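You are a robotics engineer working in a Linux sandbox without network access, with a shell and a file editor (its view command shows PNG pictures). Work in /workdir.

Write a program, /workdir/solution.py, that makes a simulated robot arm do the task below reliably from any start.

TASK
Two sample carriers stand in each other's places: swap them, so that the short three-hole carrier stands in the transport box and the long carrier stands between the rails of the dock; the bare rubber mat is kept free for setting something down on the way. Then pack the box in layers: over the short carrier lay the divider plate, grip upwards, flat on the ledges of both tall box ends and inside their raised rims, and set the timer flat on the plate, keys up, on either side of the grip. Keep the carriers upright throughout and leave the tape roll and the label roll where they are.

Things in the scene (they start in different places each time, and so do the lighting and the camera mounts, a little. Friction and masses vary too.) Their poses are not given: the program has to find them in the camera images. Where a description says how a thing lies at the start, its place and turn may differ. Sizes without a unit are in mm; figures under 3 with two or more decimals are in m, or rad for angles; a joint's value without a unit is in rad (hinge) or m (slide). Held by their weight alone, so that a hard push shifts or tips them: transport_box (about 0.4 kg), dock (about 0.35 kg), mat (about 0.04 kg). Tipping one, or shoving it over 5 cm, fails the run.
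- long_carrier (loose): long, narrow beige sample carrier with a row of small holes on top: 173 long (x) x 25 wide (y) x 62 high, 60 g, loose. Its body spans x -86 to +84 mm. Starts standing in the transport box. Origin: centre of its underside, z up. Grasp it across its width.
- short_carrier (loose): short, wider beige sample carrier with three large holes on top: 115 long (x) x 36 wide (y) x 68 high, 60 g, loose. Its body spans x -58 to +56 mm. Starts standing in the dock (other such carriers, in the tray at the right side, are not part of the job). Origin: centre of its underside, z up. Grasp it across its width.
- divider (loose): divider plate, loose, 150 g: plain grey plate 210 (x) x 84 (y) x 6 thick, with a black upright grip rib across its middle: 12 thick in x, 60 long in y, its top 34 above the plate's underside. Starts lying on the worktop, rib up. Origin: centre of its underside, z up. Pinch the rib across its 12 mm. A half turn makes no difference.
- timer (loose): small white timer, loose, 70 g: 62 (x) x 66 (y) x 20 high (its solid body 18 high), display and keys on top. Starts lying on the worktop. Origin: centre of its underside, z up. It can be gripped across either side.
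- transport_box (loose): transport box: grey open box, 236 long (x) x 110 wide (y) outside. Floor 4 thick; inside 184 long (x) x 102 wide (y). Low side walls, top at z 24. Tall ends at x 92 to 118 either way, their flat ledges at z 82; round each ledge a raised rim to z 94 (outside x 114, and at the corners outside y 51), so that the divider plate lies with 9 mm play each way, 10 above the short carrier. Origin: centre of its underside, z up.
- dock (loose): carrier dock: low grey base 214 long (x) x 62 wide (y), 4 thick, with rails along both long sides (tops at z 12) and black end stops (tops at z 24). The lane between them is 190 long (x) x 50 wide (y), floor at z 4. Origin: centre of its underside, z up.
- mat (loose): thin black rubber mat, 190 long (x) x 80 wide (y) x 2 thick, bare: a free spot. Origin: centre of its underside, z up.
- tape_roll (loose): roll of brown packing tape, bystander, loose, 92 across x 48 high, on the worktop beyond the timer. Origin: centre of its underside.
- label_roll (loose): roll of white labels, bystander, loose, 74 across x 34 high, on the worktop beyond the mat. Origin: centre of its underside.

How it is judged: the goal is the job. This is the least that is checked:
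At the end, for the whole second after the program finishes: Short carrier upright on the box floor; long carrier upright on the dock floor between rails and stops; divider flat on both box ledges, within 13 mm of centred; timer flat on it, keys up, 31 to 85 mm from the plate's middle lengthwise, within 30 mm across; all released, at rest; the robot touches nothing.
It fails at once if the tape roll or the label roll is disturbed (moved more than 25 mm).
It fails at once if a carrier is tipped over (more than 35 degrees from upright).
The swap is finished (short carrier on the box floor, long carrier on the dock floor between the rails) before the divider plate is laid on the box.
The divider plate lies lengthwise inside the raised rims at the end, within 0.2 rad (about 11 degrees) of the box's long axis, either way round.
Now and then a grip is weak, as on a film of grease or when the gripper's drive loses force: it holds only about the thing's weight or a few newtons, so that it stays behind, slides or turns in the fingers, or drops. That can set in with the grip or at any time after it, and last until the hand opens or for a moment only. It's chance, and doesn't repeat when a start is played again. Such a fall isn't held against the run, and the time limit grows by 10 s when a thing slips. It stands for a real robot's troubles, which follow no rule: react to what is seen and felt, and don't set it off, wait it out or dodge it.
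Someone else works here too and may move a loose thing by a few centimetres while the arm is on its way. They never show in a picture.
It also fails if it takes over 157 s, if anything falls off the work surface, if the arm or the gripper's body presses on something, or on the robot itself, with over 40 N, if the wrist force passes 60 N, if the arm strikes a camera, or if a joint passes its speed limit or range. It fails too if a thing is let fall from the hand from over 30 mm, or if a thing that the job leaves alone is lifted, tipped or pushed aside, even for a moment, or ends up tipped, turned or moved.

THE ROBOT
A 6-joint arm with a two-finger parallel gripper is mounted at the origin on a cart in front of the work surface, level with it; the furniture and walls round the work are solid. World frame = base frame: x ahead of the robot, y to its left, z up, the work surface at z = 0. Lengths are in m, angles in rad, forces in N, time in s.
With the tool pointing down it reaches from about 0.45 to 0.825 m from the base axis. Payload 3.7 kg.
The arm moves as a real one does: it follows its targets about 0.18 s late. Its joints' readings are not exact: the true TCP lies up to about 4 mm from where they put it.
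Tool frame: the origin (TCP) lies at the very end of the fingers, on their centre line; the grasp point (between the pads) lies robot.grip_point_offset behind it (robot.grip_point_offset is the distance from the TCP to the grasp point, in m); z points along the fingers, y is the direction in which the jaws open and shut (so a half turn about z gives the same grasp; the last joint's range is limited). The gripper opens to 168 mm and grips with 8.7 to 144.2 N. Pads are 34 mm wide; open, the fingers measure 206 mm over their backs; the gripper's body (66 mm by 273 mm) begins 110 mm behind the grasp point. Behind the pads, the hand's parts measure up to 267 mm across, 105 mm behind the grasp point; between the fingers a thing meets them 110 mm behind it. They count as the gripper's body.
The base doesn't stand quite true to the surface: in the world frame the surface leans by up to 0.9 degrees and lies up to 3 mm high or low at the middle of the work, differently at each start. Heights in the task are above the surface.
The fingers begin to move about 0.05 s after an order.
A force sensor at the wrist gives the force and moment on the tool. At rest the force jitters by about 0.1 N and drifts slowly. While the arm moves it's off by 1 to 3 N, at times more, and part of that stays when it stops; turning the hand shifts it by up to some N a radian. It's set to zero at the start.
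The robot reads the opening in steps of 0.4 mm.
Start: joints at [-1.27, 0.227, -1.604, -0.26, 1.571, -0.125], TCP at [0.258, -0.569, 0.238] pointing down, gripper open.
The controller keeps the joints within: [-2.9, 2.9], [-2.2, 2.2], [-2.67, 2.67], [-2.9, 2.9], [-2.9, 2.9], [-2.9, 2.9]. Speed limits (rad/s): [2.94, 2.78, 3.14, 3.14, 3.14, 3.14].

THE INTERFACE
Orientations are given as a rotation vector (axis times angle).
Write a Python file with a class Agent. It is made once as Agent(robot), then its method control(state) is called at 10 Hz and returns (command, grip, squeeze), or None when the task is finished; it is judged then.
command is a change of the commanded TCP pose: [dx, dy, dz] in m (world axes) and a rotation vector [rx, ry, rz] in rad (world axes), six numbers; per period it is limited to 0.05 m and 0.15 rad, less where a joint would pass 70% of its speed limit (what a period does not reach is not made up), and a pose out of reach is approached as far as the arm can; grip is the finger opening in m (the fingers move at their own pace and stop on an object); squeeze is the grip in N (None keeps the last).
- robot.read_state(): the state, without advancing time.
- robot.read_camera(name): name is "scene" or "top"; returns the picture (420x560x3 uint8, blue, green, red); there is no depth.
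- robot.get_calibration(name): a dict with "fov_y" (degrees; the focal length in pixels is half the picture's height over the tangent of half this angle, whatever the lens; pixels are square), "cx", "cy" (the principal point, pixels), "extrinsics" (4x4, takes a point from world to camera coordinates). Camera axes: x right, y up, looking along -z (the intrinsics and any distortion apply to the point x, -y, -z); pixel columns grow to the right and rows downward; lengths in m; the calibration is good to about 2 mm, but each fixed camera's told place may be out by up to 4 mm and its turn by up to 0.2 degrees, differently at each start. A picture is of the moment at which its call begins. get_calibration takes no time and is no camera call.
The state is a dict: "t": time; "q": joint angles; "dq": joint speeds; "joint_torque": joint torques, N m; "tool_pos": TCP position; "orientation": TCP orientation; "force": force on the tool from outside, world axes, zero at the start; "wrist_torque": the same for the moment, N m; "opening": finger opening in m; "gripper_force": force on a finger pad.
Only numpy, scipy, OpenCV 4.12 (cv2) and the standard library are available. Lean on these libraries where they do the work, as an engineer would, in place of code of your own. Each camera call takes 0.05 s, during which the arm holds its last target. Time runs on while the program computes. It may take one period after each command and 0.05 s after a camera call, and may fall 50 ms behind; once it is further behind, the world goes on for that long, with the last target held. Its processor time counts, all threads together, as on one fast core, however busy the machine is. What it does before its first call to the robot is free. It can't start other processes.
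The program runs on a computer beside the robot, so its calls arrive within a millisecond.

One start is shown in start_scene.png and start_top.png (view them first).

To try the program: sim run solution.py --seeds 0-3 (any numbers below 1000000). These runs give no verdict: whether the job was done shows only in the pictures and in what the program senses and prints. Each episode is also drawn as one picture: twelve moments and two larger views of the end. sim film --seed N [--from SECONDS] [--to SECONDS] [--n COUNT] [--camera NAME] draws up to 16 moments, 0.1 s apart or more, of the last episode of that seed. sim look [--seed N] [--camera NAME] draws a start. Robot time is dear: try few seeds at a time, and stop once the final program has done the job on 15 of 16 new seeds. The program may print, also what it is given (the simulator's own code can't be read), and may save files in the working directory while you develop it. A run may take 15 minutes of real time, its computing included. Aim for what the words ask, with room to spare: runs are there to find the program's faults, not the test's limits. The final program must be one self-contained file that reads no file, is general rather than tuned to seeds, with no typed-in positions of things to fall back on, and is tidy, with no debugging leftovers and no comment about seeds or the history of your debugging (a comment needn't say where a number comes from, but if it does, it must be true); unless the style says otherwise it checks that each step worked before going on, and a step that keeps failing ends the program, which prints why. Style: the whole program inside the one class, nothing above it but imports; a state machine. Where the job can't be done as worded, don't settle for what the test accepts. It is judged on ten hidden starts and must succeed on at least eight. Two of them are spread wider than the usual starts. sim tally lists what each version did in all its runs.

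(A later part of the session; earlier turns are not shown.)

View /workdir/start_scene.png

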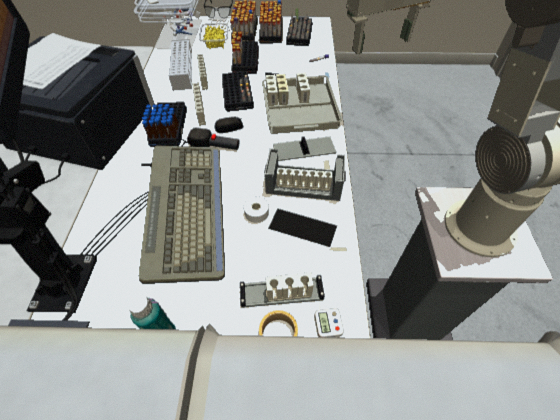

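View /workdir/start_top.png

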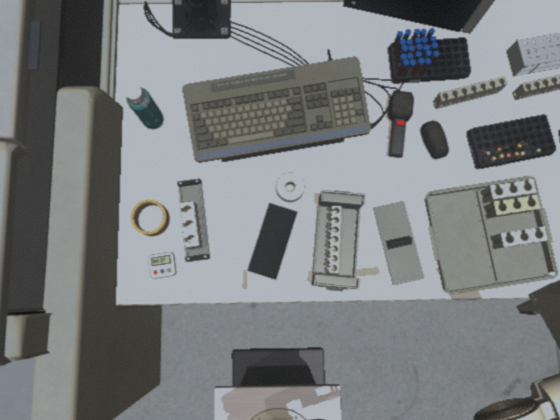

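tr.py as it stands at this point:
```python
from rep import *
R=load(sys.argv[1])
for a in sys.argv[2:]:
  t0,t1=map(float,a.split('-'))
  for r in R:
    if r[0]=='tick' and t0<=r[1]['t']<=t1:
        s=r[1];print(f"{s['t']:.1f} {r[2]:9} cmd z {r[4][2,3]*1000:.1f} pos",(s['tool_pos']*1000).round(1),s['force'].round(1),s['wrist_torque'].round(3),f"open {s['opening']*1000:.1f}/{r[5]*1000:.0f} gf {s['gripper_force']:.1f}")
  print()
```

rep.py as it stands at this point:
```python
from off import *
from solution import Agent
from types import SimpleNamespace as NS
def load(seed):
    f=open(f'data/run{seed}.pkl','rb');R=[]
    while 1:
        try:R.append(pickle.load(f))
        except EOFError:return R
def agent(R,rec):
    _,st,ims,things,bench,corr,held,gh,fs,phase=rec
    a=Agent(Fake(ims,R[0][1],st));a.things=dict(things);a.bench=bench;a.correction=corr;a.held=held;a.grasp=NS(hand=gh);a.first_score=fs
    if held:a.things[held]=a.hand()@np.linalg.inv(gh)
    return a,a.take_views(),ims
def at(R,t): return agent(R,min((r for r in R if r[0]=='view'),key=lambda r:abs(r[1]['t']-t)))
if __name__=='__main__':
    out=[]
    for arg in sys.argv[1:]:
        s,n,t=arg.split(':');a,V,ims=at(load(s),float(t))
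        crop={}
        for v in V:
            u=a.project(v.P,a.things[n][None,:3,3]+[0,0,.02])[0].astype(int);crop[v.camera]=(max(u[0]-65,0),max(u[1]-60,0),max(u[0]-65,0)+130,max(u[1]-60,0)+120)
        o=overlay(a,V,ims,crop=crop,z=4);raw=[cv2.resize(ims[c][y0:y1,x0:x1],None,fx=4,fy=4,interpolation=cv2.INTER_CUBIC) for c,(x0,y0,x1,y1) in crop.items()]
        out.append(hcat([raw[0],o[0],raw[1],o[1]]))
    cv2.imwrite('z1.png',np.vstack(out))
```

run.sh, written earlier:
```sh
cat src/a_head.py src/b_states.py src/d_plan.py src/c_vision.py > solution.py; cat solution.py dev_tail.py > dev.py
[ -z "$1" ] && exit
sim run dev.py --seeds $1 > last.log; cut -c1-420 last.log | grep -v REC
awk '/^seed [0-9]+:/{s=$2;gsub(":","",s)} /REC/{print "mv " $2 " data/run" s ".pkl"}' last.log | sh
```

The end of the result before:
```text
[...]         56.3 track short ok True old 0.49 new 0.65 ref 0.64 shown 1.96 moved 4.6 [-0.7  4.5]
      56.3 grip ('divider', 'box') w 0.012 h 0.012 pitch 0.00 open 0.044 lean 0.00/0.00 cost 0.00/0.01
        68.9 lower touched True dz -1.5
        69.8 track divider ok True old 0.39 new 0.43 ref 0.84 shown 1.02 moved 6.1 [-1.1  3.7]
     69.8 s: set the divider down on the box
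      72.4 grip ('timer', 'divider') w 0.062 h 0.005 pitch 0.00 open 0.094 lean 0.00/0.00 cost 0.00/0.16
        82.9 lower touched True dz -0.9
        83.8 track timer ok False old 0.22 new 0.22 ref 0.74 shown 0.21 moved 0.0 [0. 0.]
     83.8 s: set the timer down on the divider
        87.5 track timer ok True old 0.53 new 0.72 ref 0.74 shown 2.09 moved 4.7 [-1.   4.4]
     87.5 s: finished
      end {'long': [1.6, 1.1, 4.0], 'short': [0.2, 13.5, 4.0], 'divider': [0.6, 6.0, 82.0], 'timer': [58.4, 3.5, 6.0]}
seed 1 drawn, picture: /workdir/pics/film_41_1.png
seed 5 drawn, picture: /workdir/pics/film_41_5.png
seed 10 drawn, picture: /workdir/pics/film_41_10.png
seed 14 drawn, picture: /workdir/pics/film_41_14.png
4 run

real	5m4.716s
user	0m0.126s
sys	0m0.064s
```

```bash
cd /workdir; export OMP_NUM_THREADS=1 OPENBLAS_NUM_THREADS=1; python3 tr.py 1 12.0-13.2 44.5-46.5; python3 rep.py 10:box:71.7 10:box:79.1 10:box:83.1 10:box:99.4; cp z1.png z2.png;  python3 rep.py 1:dock:8.3 1:dock:15.5 1:dock:51.5 1:box:96.1
```

View /workdir/z2.png

View /workdir/z1.png

```text
12.0 grip      cmd z 42.5 pos [625.6 333.1  43.7] [-0.1 -0.4 -0. ] [-0.017  0.01  -0.005] open 138.8/131 gf 0.0
12.1 grip      cmd z 42.5 pos [625.6 333.2  43.7] [-0.5 -0.3 -0.1] [-0.017  0.013 -0.01 ] open 133.5/126 gf 0.0
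12.2 grip      cmd z 42.5 pos [625.6 333.2  43.7] [-0.3 -0.4  0.2] [-0.015  0.008  0.   ] open 128.7/121 gf 0.0
12.3 grip      cmd z 42.5 pos [625.5 333.1  43.6] [-0.4 -0.6 -0.1] [-0.015  0.023 -0.009] open 123.8/116 gf 0.0
12.4 grip      cmd z 42.5 pos [625.5 333.1  43.5] [-0.3 -0.5  0.3] [-0.015  0.029 -0.002] open 118.6/111 gf 0.0
12.5 grip      cmd z 42.5 pos [625.5 333.1  43.4] [-0.9 -0.3  1.1] [-0.032  0.196  0.004] open 114.1/106 gf 13.0
12.6 grip      cmd z 42.5 pos [625.5 333.1  43.4] [-0.7 -0.4  1.6] [-0.037  0.137  0.009] open 114.1/0 gf 13.0
12.7 grip      cmd z 42.5 pos [625.4 333.1  43.4] [-0.3 -0.9  0.8] [-0.106  0.017 -0.003] open 114.1/0 gf 10.5
12.8 grip      cmd z 42.5 pos [625.4 333.1  43.3] [-0.4 -0.1 -0.2] [-0.027  0.01  -0.008] open 114.1/146 gf 5.6
12.9 grip      cmd z 42.5 pos [625.4 333.1  43.3] [-0.5 -0.3  0.4] [-0.024  0.011 -0.016] open 117.4/146 gf 0.0
13.0 grip      cmd z 42.5 pos [625.4 333.1  43.3] [-0.6 -0.2  0.5] [-0.016  0.015 -0.013] open 130.9/146 gf 0.0
13.1 grip      cmd z 42.5 pos [625.4 333.1  43.3] [-0.5 -0.2  0.6] [-0.025  0.023  0.002] open 143.2/146 gf 0.0

44.5 set_down  cmd z 47.1 pos [622.9 313.   49.9] [ 0.8  1.4 -0.5] [-1.07   0.024  0.038] open 25.1/0 gf 13.0
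44.6 set_down  cmd z 46.4 pos [622.9 313.   49.2] [ 0.9  1.3 -0.6] [-1.062  0.028  0.036] open 25.1/0 gf 13.0
44.7 set_down  cmd z 45.7 pos [622.9 313.   48.5] [ 0.5  1.3 -1.2] [-1.07   0.038  0.038] open 25.1/0 gf 13.0
44.8 set_down  cmd z 45.0 pos [622.9 313.   47.8] [ 1.   1.  -0.8] [-1.072  0.027  0.032] open 25.1/0 gf 13.0
44.9 set_down  cmd z 44.3 pos [622.9 313.   47.1] [ 0.7  1.  -0.6] [-1.085  0.022  0.033] open 25.1/0 gf 13.0
45.0 set_down  cmd z 43.6 pos [622.9 313.   46.4] [ 1.   1.  -0.4] [-1.088  0.024  0.024] open 25.1/0 gf 13.0
45.1 set_down  cmd z 42.9 pos [622.9 313.   45.7] [ 0.5  1.3 -0.5] [-1.07   0.03   0.032] open 25.1/0 gf 13.0
45.2 set_down  cmd z 42.2 pos [622.9 313.   45. ] [ 0.4  1.1 -0.2] [-1.072  0.027  0.041] open 25.1/0 gf 13.0
45.3 set_down  cmd z 41.5 pos [622.9 313.   44.3] [ 1.   1.3 -0.5] [-1.072  0.03   0.032] open 25.1/0 gf 13.0
45.4 set_down  cmd z 40.8 pos [623.  313.   43.7] [0.9 1.2 2.1] [-0.834  0.082  0.063] open 25.1/0 gf 13.0
45.5 set_down  cmd z 40.1 pos [623.1 313.   43.2] [0.8 1.8 1.6] [-0.667  0.018  0.036] open 25.1/0 gf 13.0
45.6 set_down  cmd z 39.4 pos [623.1 313.   42.5] [0.9 1.6 1.9] [-0.682  0.008  0.026] open 25.1/0 gf 13.0
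45.7 set_down  cmd z 39.2 pos [623.1 313.   41.7] [0.8 1.2 1.7] [-0.674  0.007  0.012] open 25.1/0 gf 13.0
45.8 set_down  cmd z 39.2 pos [623. 313.  41.] [0.9 1.3 1.9] [-0.682 -0.009  0.027] open 25.1/0 gf 13.0
45.9 set_down  cmd z 39.2 pos [623.  313.   40.4] [0.6 1.8 2. ] [-0.69  -0.031  0.017] open 25.1/0 gf 13.0
46.0 set_down  cmd z 39.2 pos [622.9 313.   40.1] [0.5 1.8 1.7] [-0.671 -0.019  0.023] open 25.1/32 gf 13.0
46.1 set_down  cmd z 39.2 pos [622.8 313.   40.1] [0.5 1.6 0.4] [-0.969  0.02   0.043] open 28.0/32 gf 0.0
46.2 set_down  cmd z 39.6 pos [622.7 312.9  39.9] [0.3 1.3 0.2] [-1.013  0.017  0.04 ] open 31.0/32 gf 0.0
46.3 set_down  cmd z 40.7 pos [622.7 312.9  39.9] [0.2 1.3 0.2] [-0.992  0.038  0.032] open 31.4/32 gf 0.0
46.4 set_down  cmd z 42.4 pos [622.7 312.9  39.9] [0.2 1.2 0.3] [-1.008  0.036  0.038] open 31.4/32 gf 0.0
```

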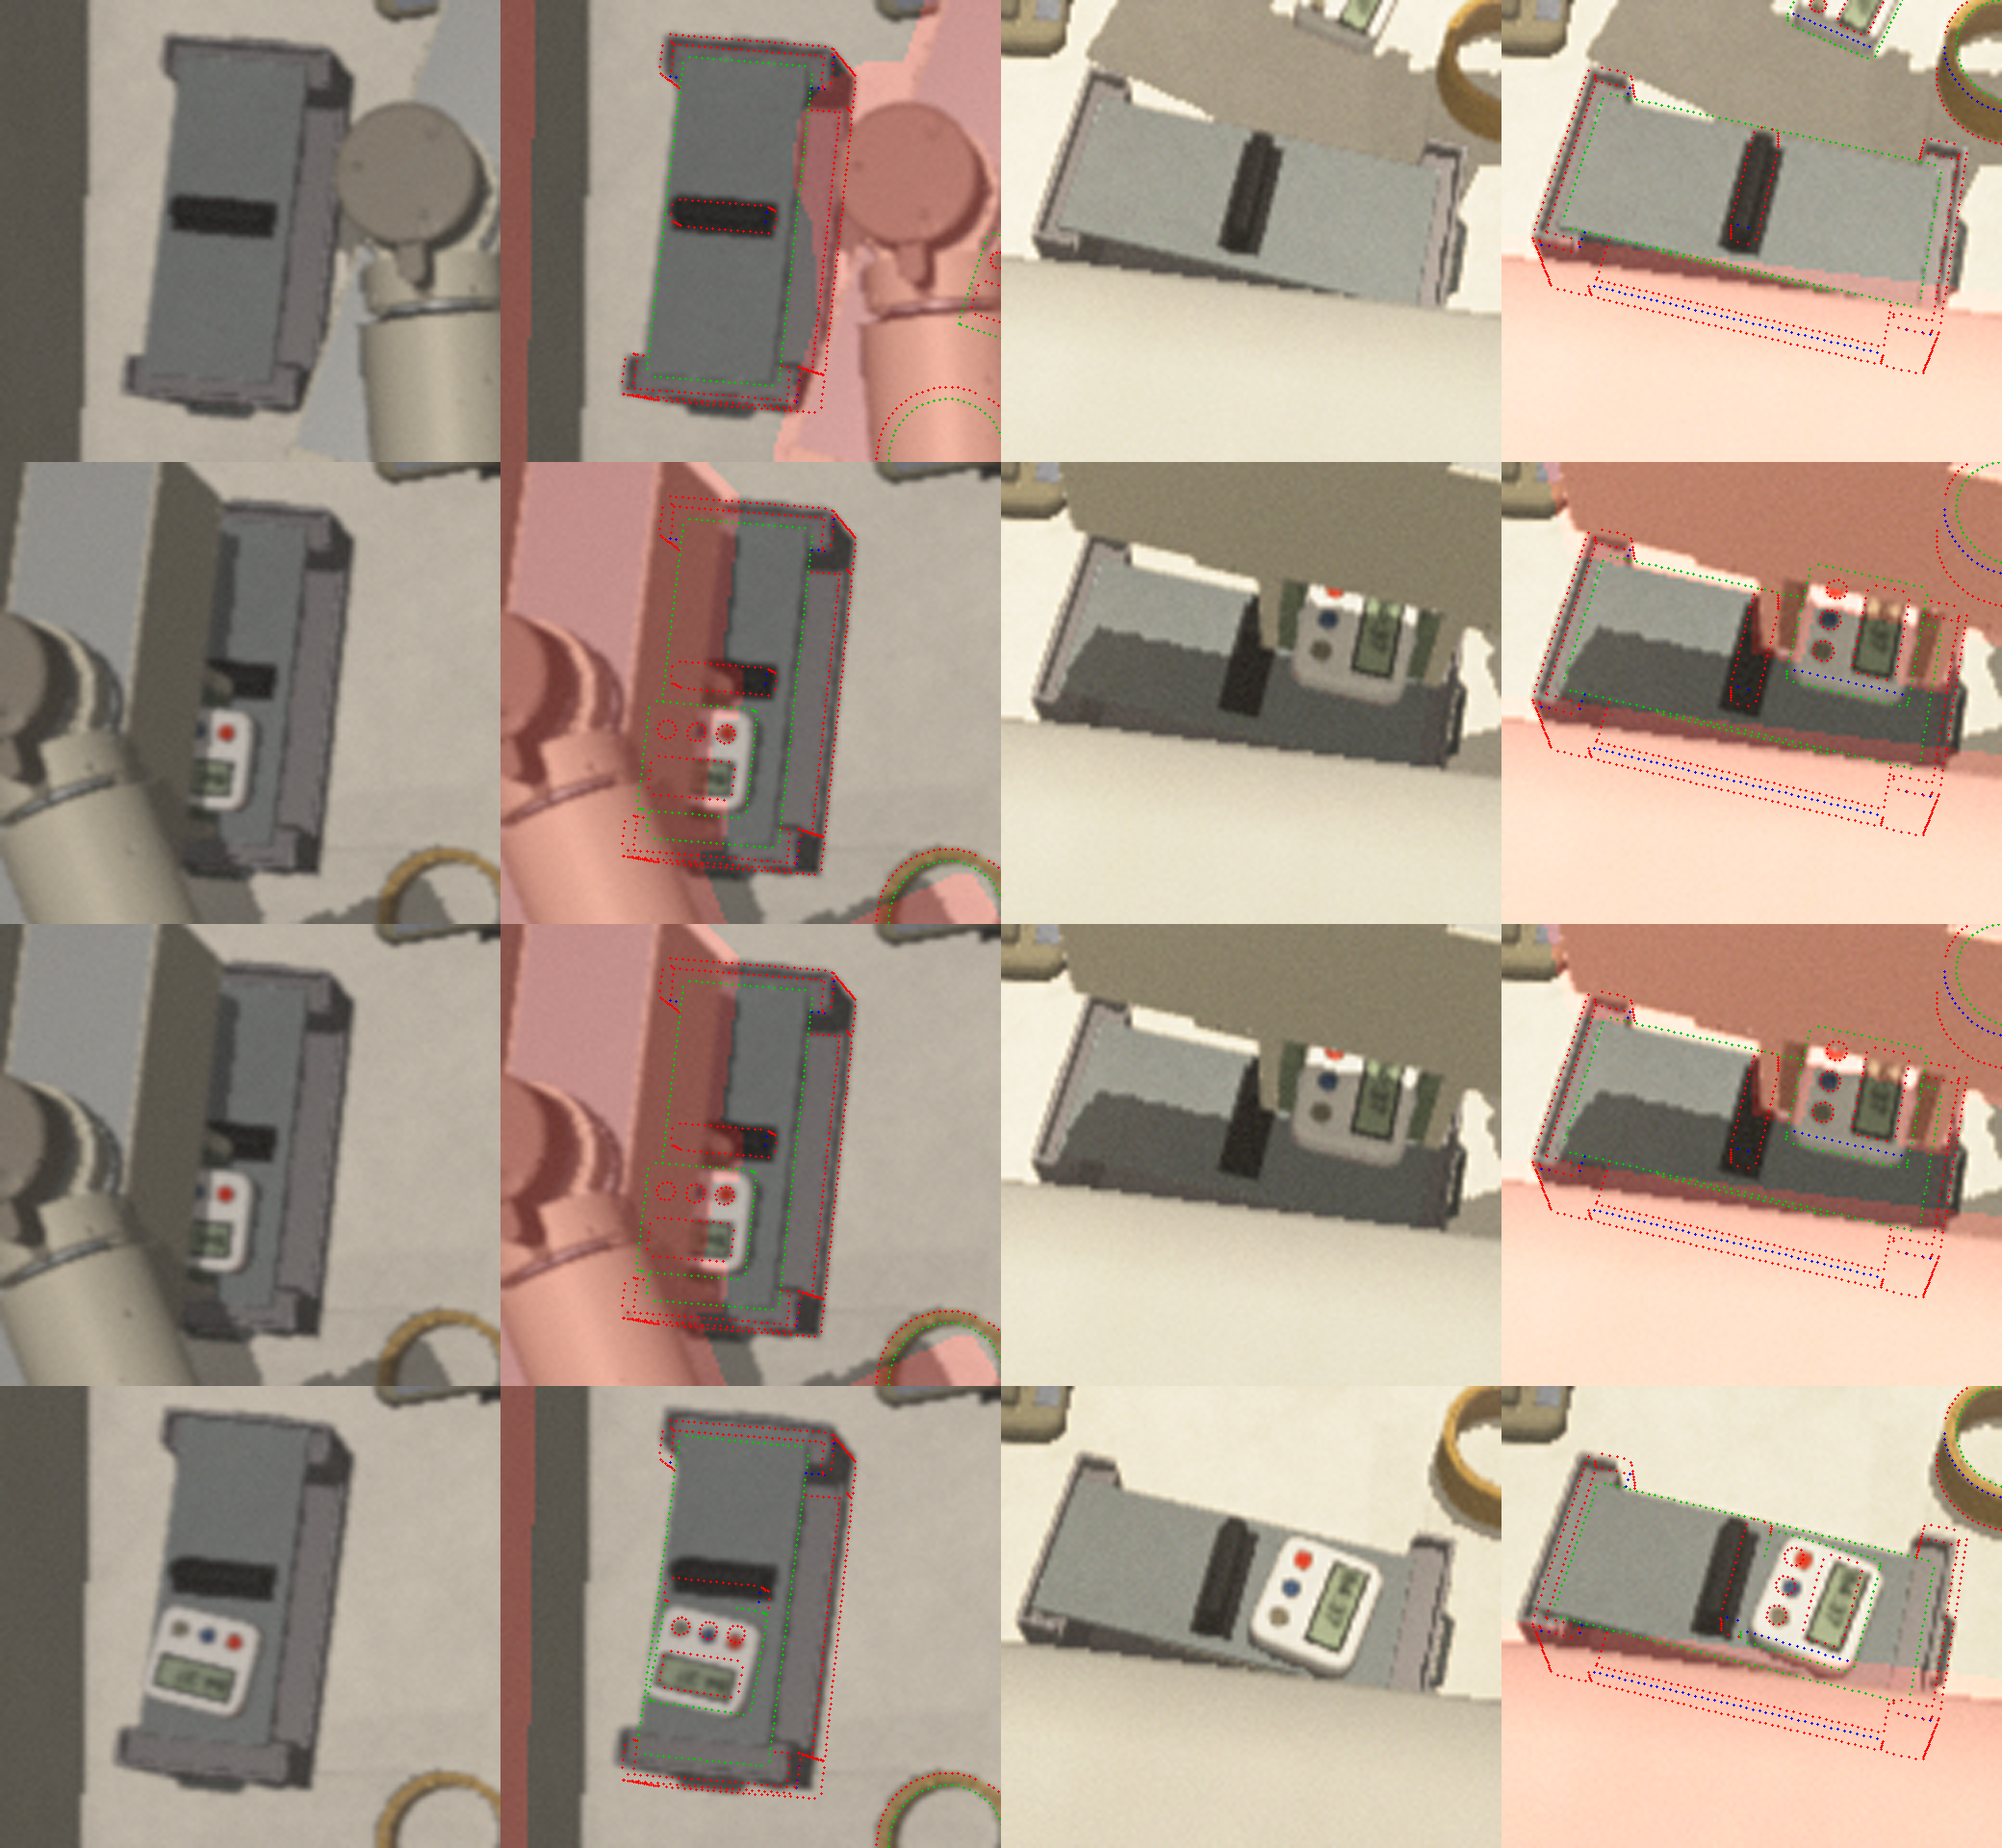

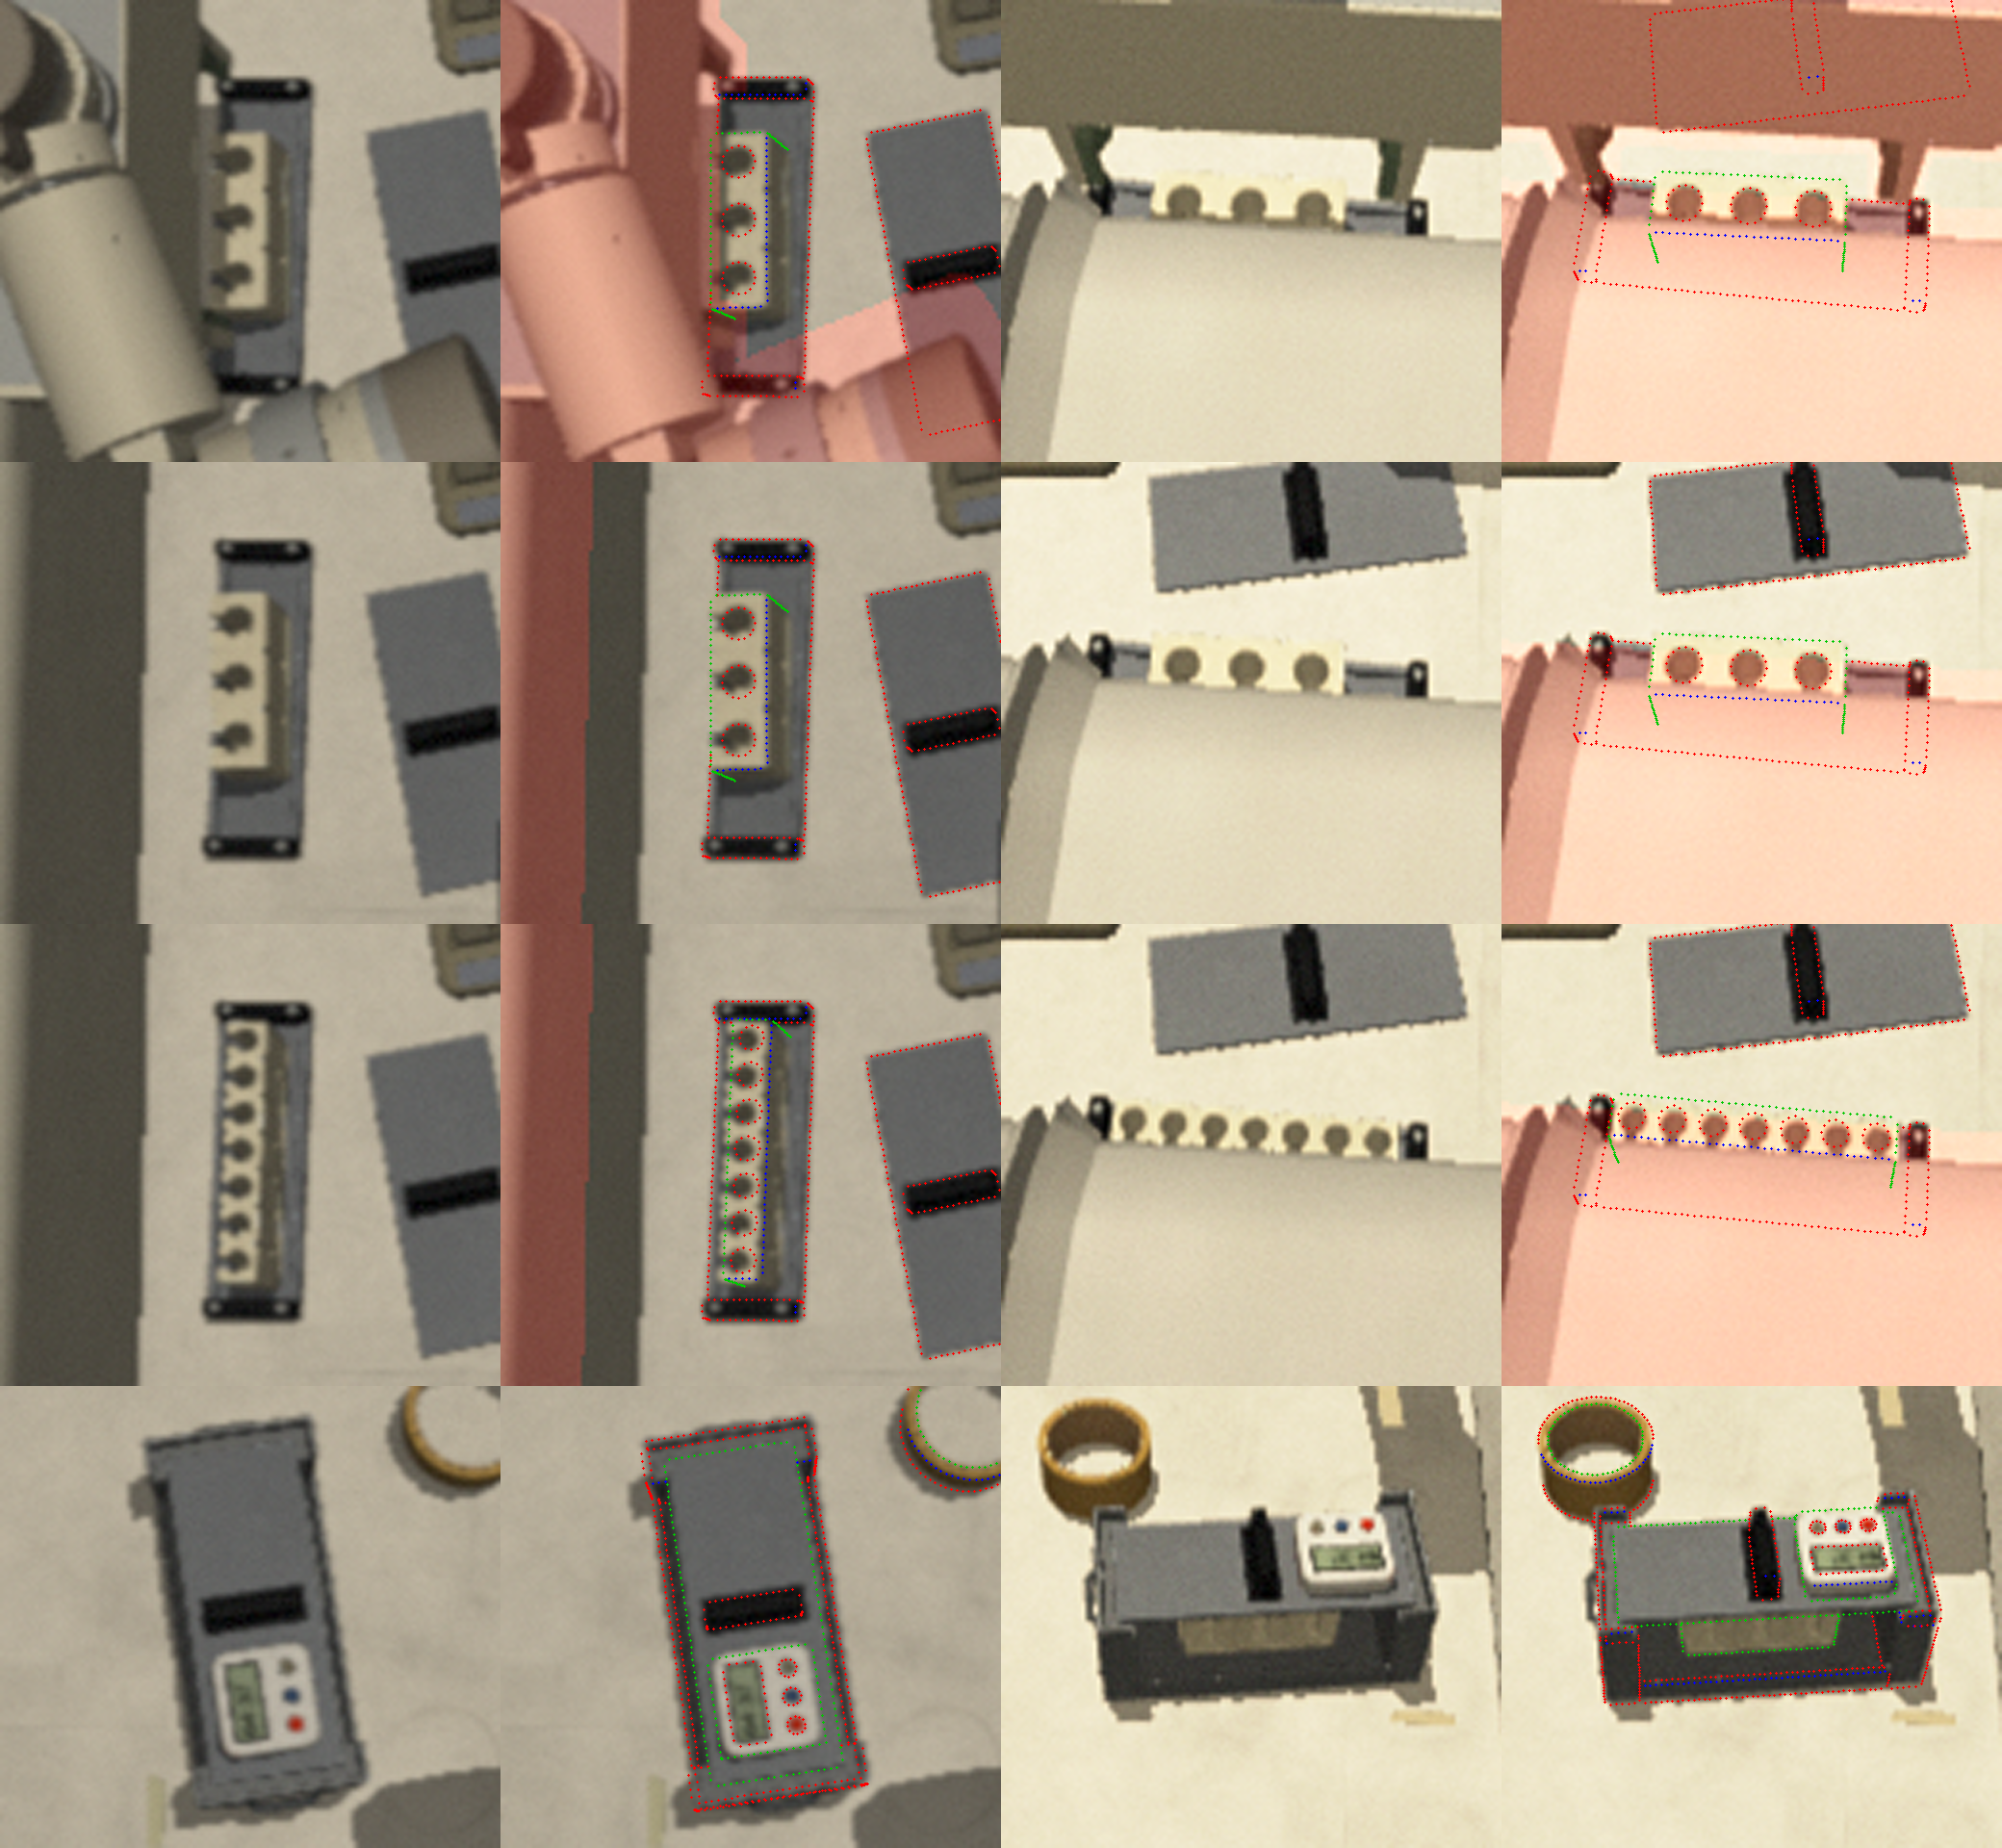

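```bash
cd /workdir; export OMP_NUM_THREADS=1 OPENBLAS_NUM_THREADS=1; python3 tr.py 1 62.6-64.0
cat > cal.py <<'E'
from rep import *
np.set_printoptions(precision=1,suppress=True,linewidth=200)
def recal(R):
    vs=[r for r in R if r[0]=='view']; a,V,ims=agent(R,vs[0]); a.first_views=V; a.things=dict(vs[1][3]); I=[]
    for r in [r for r in vs if r[9]=='calibrate']:
        a.state=r[1];a.robot.ims=r[2];a.hand_views.append((a.hand(),a.take_views()));I.append(r[2])
    for span in(5,3,2): a.adjust(span)
    return a,vs,I
def errors(R):
    a,vs,I=recal(R);ticks=[r for r in R if r[0]=='tick'];out=[]
    for p,q in zip(ticks,ticks[1:]):
        if p[3] and not q[3] and q[2]=='set_down':
            n=p[3];a.state=q[1];H=a.hand()
            if abs(H[2,1])>.05: continue
            best=None
            for r in [r for r in vs if r[1]['t']>q[1]['t']][:3]:
                if r[6]==n: break
                a.state=r[1];a.robot.ims=r[2];a.things=dict(r[3]);V=a.take_views();s,T=a.find_near(n,a.things[n],V,.1);sh=a.rate(n,[T],V)[1][0]
                if best is None or s*sh>best[0]:best=(s*sh,T)
            j=H[:3,1];k=int(abs(j[1])>abs(j[0]));j=j*np.sign(j[k]);out.append((n,'xy'[k],H[1,3],(best[1]-H)[:3,3]@j*1000))
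    return a,out
if __name__=='__main__':
  E={'x':[],'y':[]}
  for s in sys.argv[1:]:
    a,out=errors(load(s));print(s,a.adjustment[12:]*([3,10,10]+[1]*(len(a.adjustment)-15)),*[f'{n[:3]} {k}@{y:.2f} {e:.1f} |' for n,k,y,e in out])
    for n,k,y,e in out:E[k].append(e)
  for k in E:print(k,np.mean(E[k]).round(2),np.std(E[k]).round(2))
E
sh run.sh; python3 cal.py 0 3 1 10 5 14
cat > t6.py <<'E'
from cal import *
o=[]
for s in(0,3,1,10,5,14):
    a,vs,I=recal(load(s));h,V=a.hand_views[0];a.aim(V);T=np.linalg.solve(a.bench,h)
    G=np.array([[0,0,.017*np.sign(T[1,0])],[1/4000,0,-.075],[0,-1/4000,.14],[0,0,1]])
    im=cv2.warpPerspective(I[0]['scene'],V[1].P@T@G,(600,680),flags=cv2.INTER_CUBIC|cv2.WARP_INVERSE_MAP)
    for y in(-49,-30,30,49):
        for z in range(0,130,10):cv2.circle(im,(300+4*y,560-4*z),2,(0,0,255),-1)
    o.append(im)
cv2.imwrite('z1.png',np.vstack([np.hstack(o[:3]),np.hstack(o[3:])]))
E
python3 t6.py
```

View /workdir/z1.png

```text
62.6 set_down  cmd z 40.1 pos [544.2  12.3  42.9] [ 0.9  1.9 -0.7] [0.014 0.001 0.039] open 35.9/0 gf 13.0
62.7 set_down  cmd z 39.4 pos [544.2  12.3  42.2] [ 1.1  1.8 -0.5] [0.008 0.011 0.024] open 35.9/0 gf 13.0
62.8 set_down  cmd z 38.7 pos [544.2  12.3  41.5] [ 1.2  1.7 -0.7] [0.003 0.008 0.042] open 35.9/0 gf 13.0
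62.9 set_down  cmd z 38.0 pos [544.2  12.3  40.8] [ 1.1  2.1 -0.7] [-0.001  0.006  0.036] open 35.9/0 gf 13.0
63.0 set_down  cmd z 37.3 pos [544.2  12.3  40.1] [ 1.   1.8 -0.7] [0.003 0.015 0.05 ] open 35.9/0 gf 13.0
63.1 set_down  cmd z 36.6 pos [544.2  12.3  39.4] [ 0.8  1.8 -0.4] [0.01  0.012 0.029] open 35.9/0 gf 13.0
63.2 set_down  cmd z 35.9 pos [544.2  12.3  38.7] [ 1.1  2.1 -0.5] [ 0.005 -0.     0.049] open 35.9/0 gf 13.0
63.3 set_down  cmd z 35.2 pos [544.2  12.3  38. ] [1.  1.3 1.2] [-0.068  0.084  0.027] open 35.9/0 gf 13.0
63.4 set_down  cmd z 34.5 pos [544.4  12.3  37.4] [0.8 2.5 1.3] [0.192 0.041 0.037] open 35.9/0 gf 13.0
63.5 set_down  cmd z 33.8 pos [544.3  12.3  36.7] [1.  1.9 1.2] [0.127 0.005 0.036] open 35.9/0 gf 13.0
63.6 set_down  cmd z 33.1 pos [544.3  12.3  36. ] [0.7 2.  1.5] [ 0.022 -0.013  0.03 ] open 35.9/0 gf 13.0
63.7 set_down  cmd z 33.1 pos [544.2  12.3  35.2] [0.9 1.7 1.6] [-0.052 -0.015  0.031] open 35.9/0 gf 13.0
63.8 set_down  cmd z 33.1 pos [544.2  12.3  34.5] [1.2 1.8 1.4] [-0.123 -0.045  0.041] open 35.9/0 gf 13.0
63.9 set_down  cmd z 33.1 pos [544.1  12.3  34. ] [1.  2.  1.4] [-0.11  -0.042  0.035] open 35.9/0 gf 13.0

0 [ 2.   0.5 -1.7] sho x@-0.01 1.2 | sho y@-0.16 -2.0 | div x@-0.15 1.3 |
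3 [-0.5 -0.9 -8.4] sho y@-0.30 -2.8 | lon y@-0.08 -1.9 | sho y@0.20 -0.5 | div x@0.20 -0.3 |
1 [-1.9  2.1  3.9] sho x@-0.30 1.5 | sho y@0.01 0.5 | div x@0.01 1.8 | tim y@0.00 -0.2 |
10 [1.3 1.6 3.8] sho y@0.00 -0.6 | lon y@-0.17 -1.2 | sho x@0.30 1.5 | div x@0.30 2.6 | tim x@0.31 14.9 |
5 [-1.   7.   1.1] sho y@0.03 -1.1 | lon y@0.13 -0.1 | sho y@-0.31 -0.9 | div x@-0.31 2.4 | tim y@-0.32 0.3 |
14 [-1.7 -2.5 -0.3] sho y@-0.03 3.2 | lon y@-0.33 -0.2 | sho y@0.25 5.1 | div x@0.27 -3.8 | tim y@0.26 5.1 |
x 2.31 4.56
y 0.16 2.26
```

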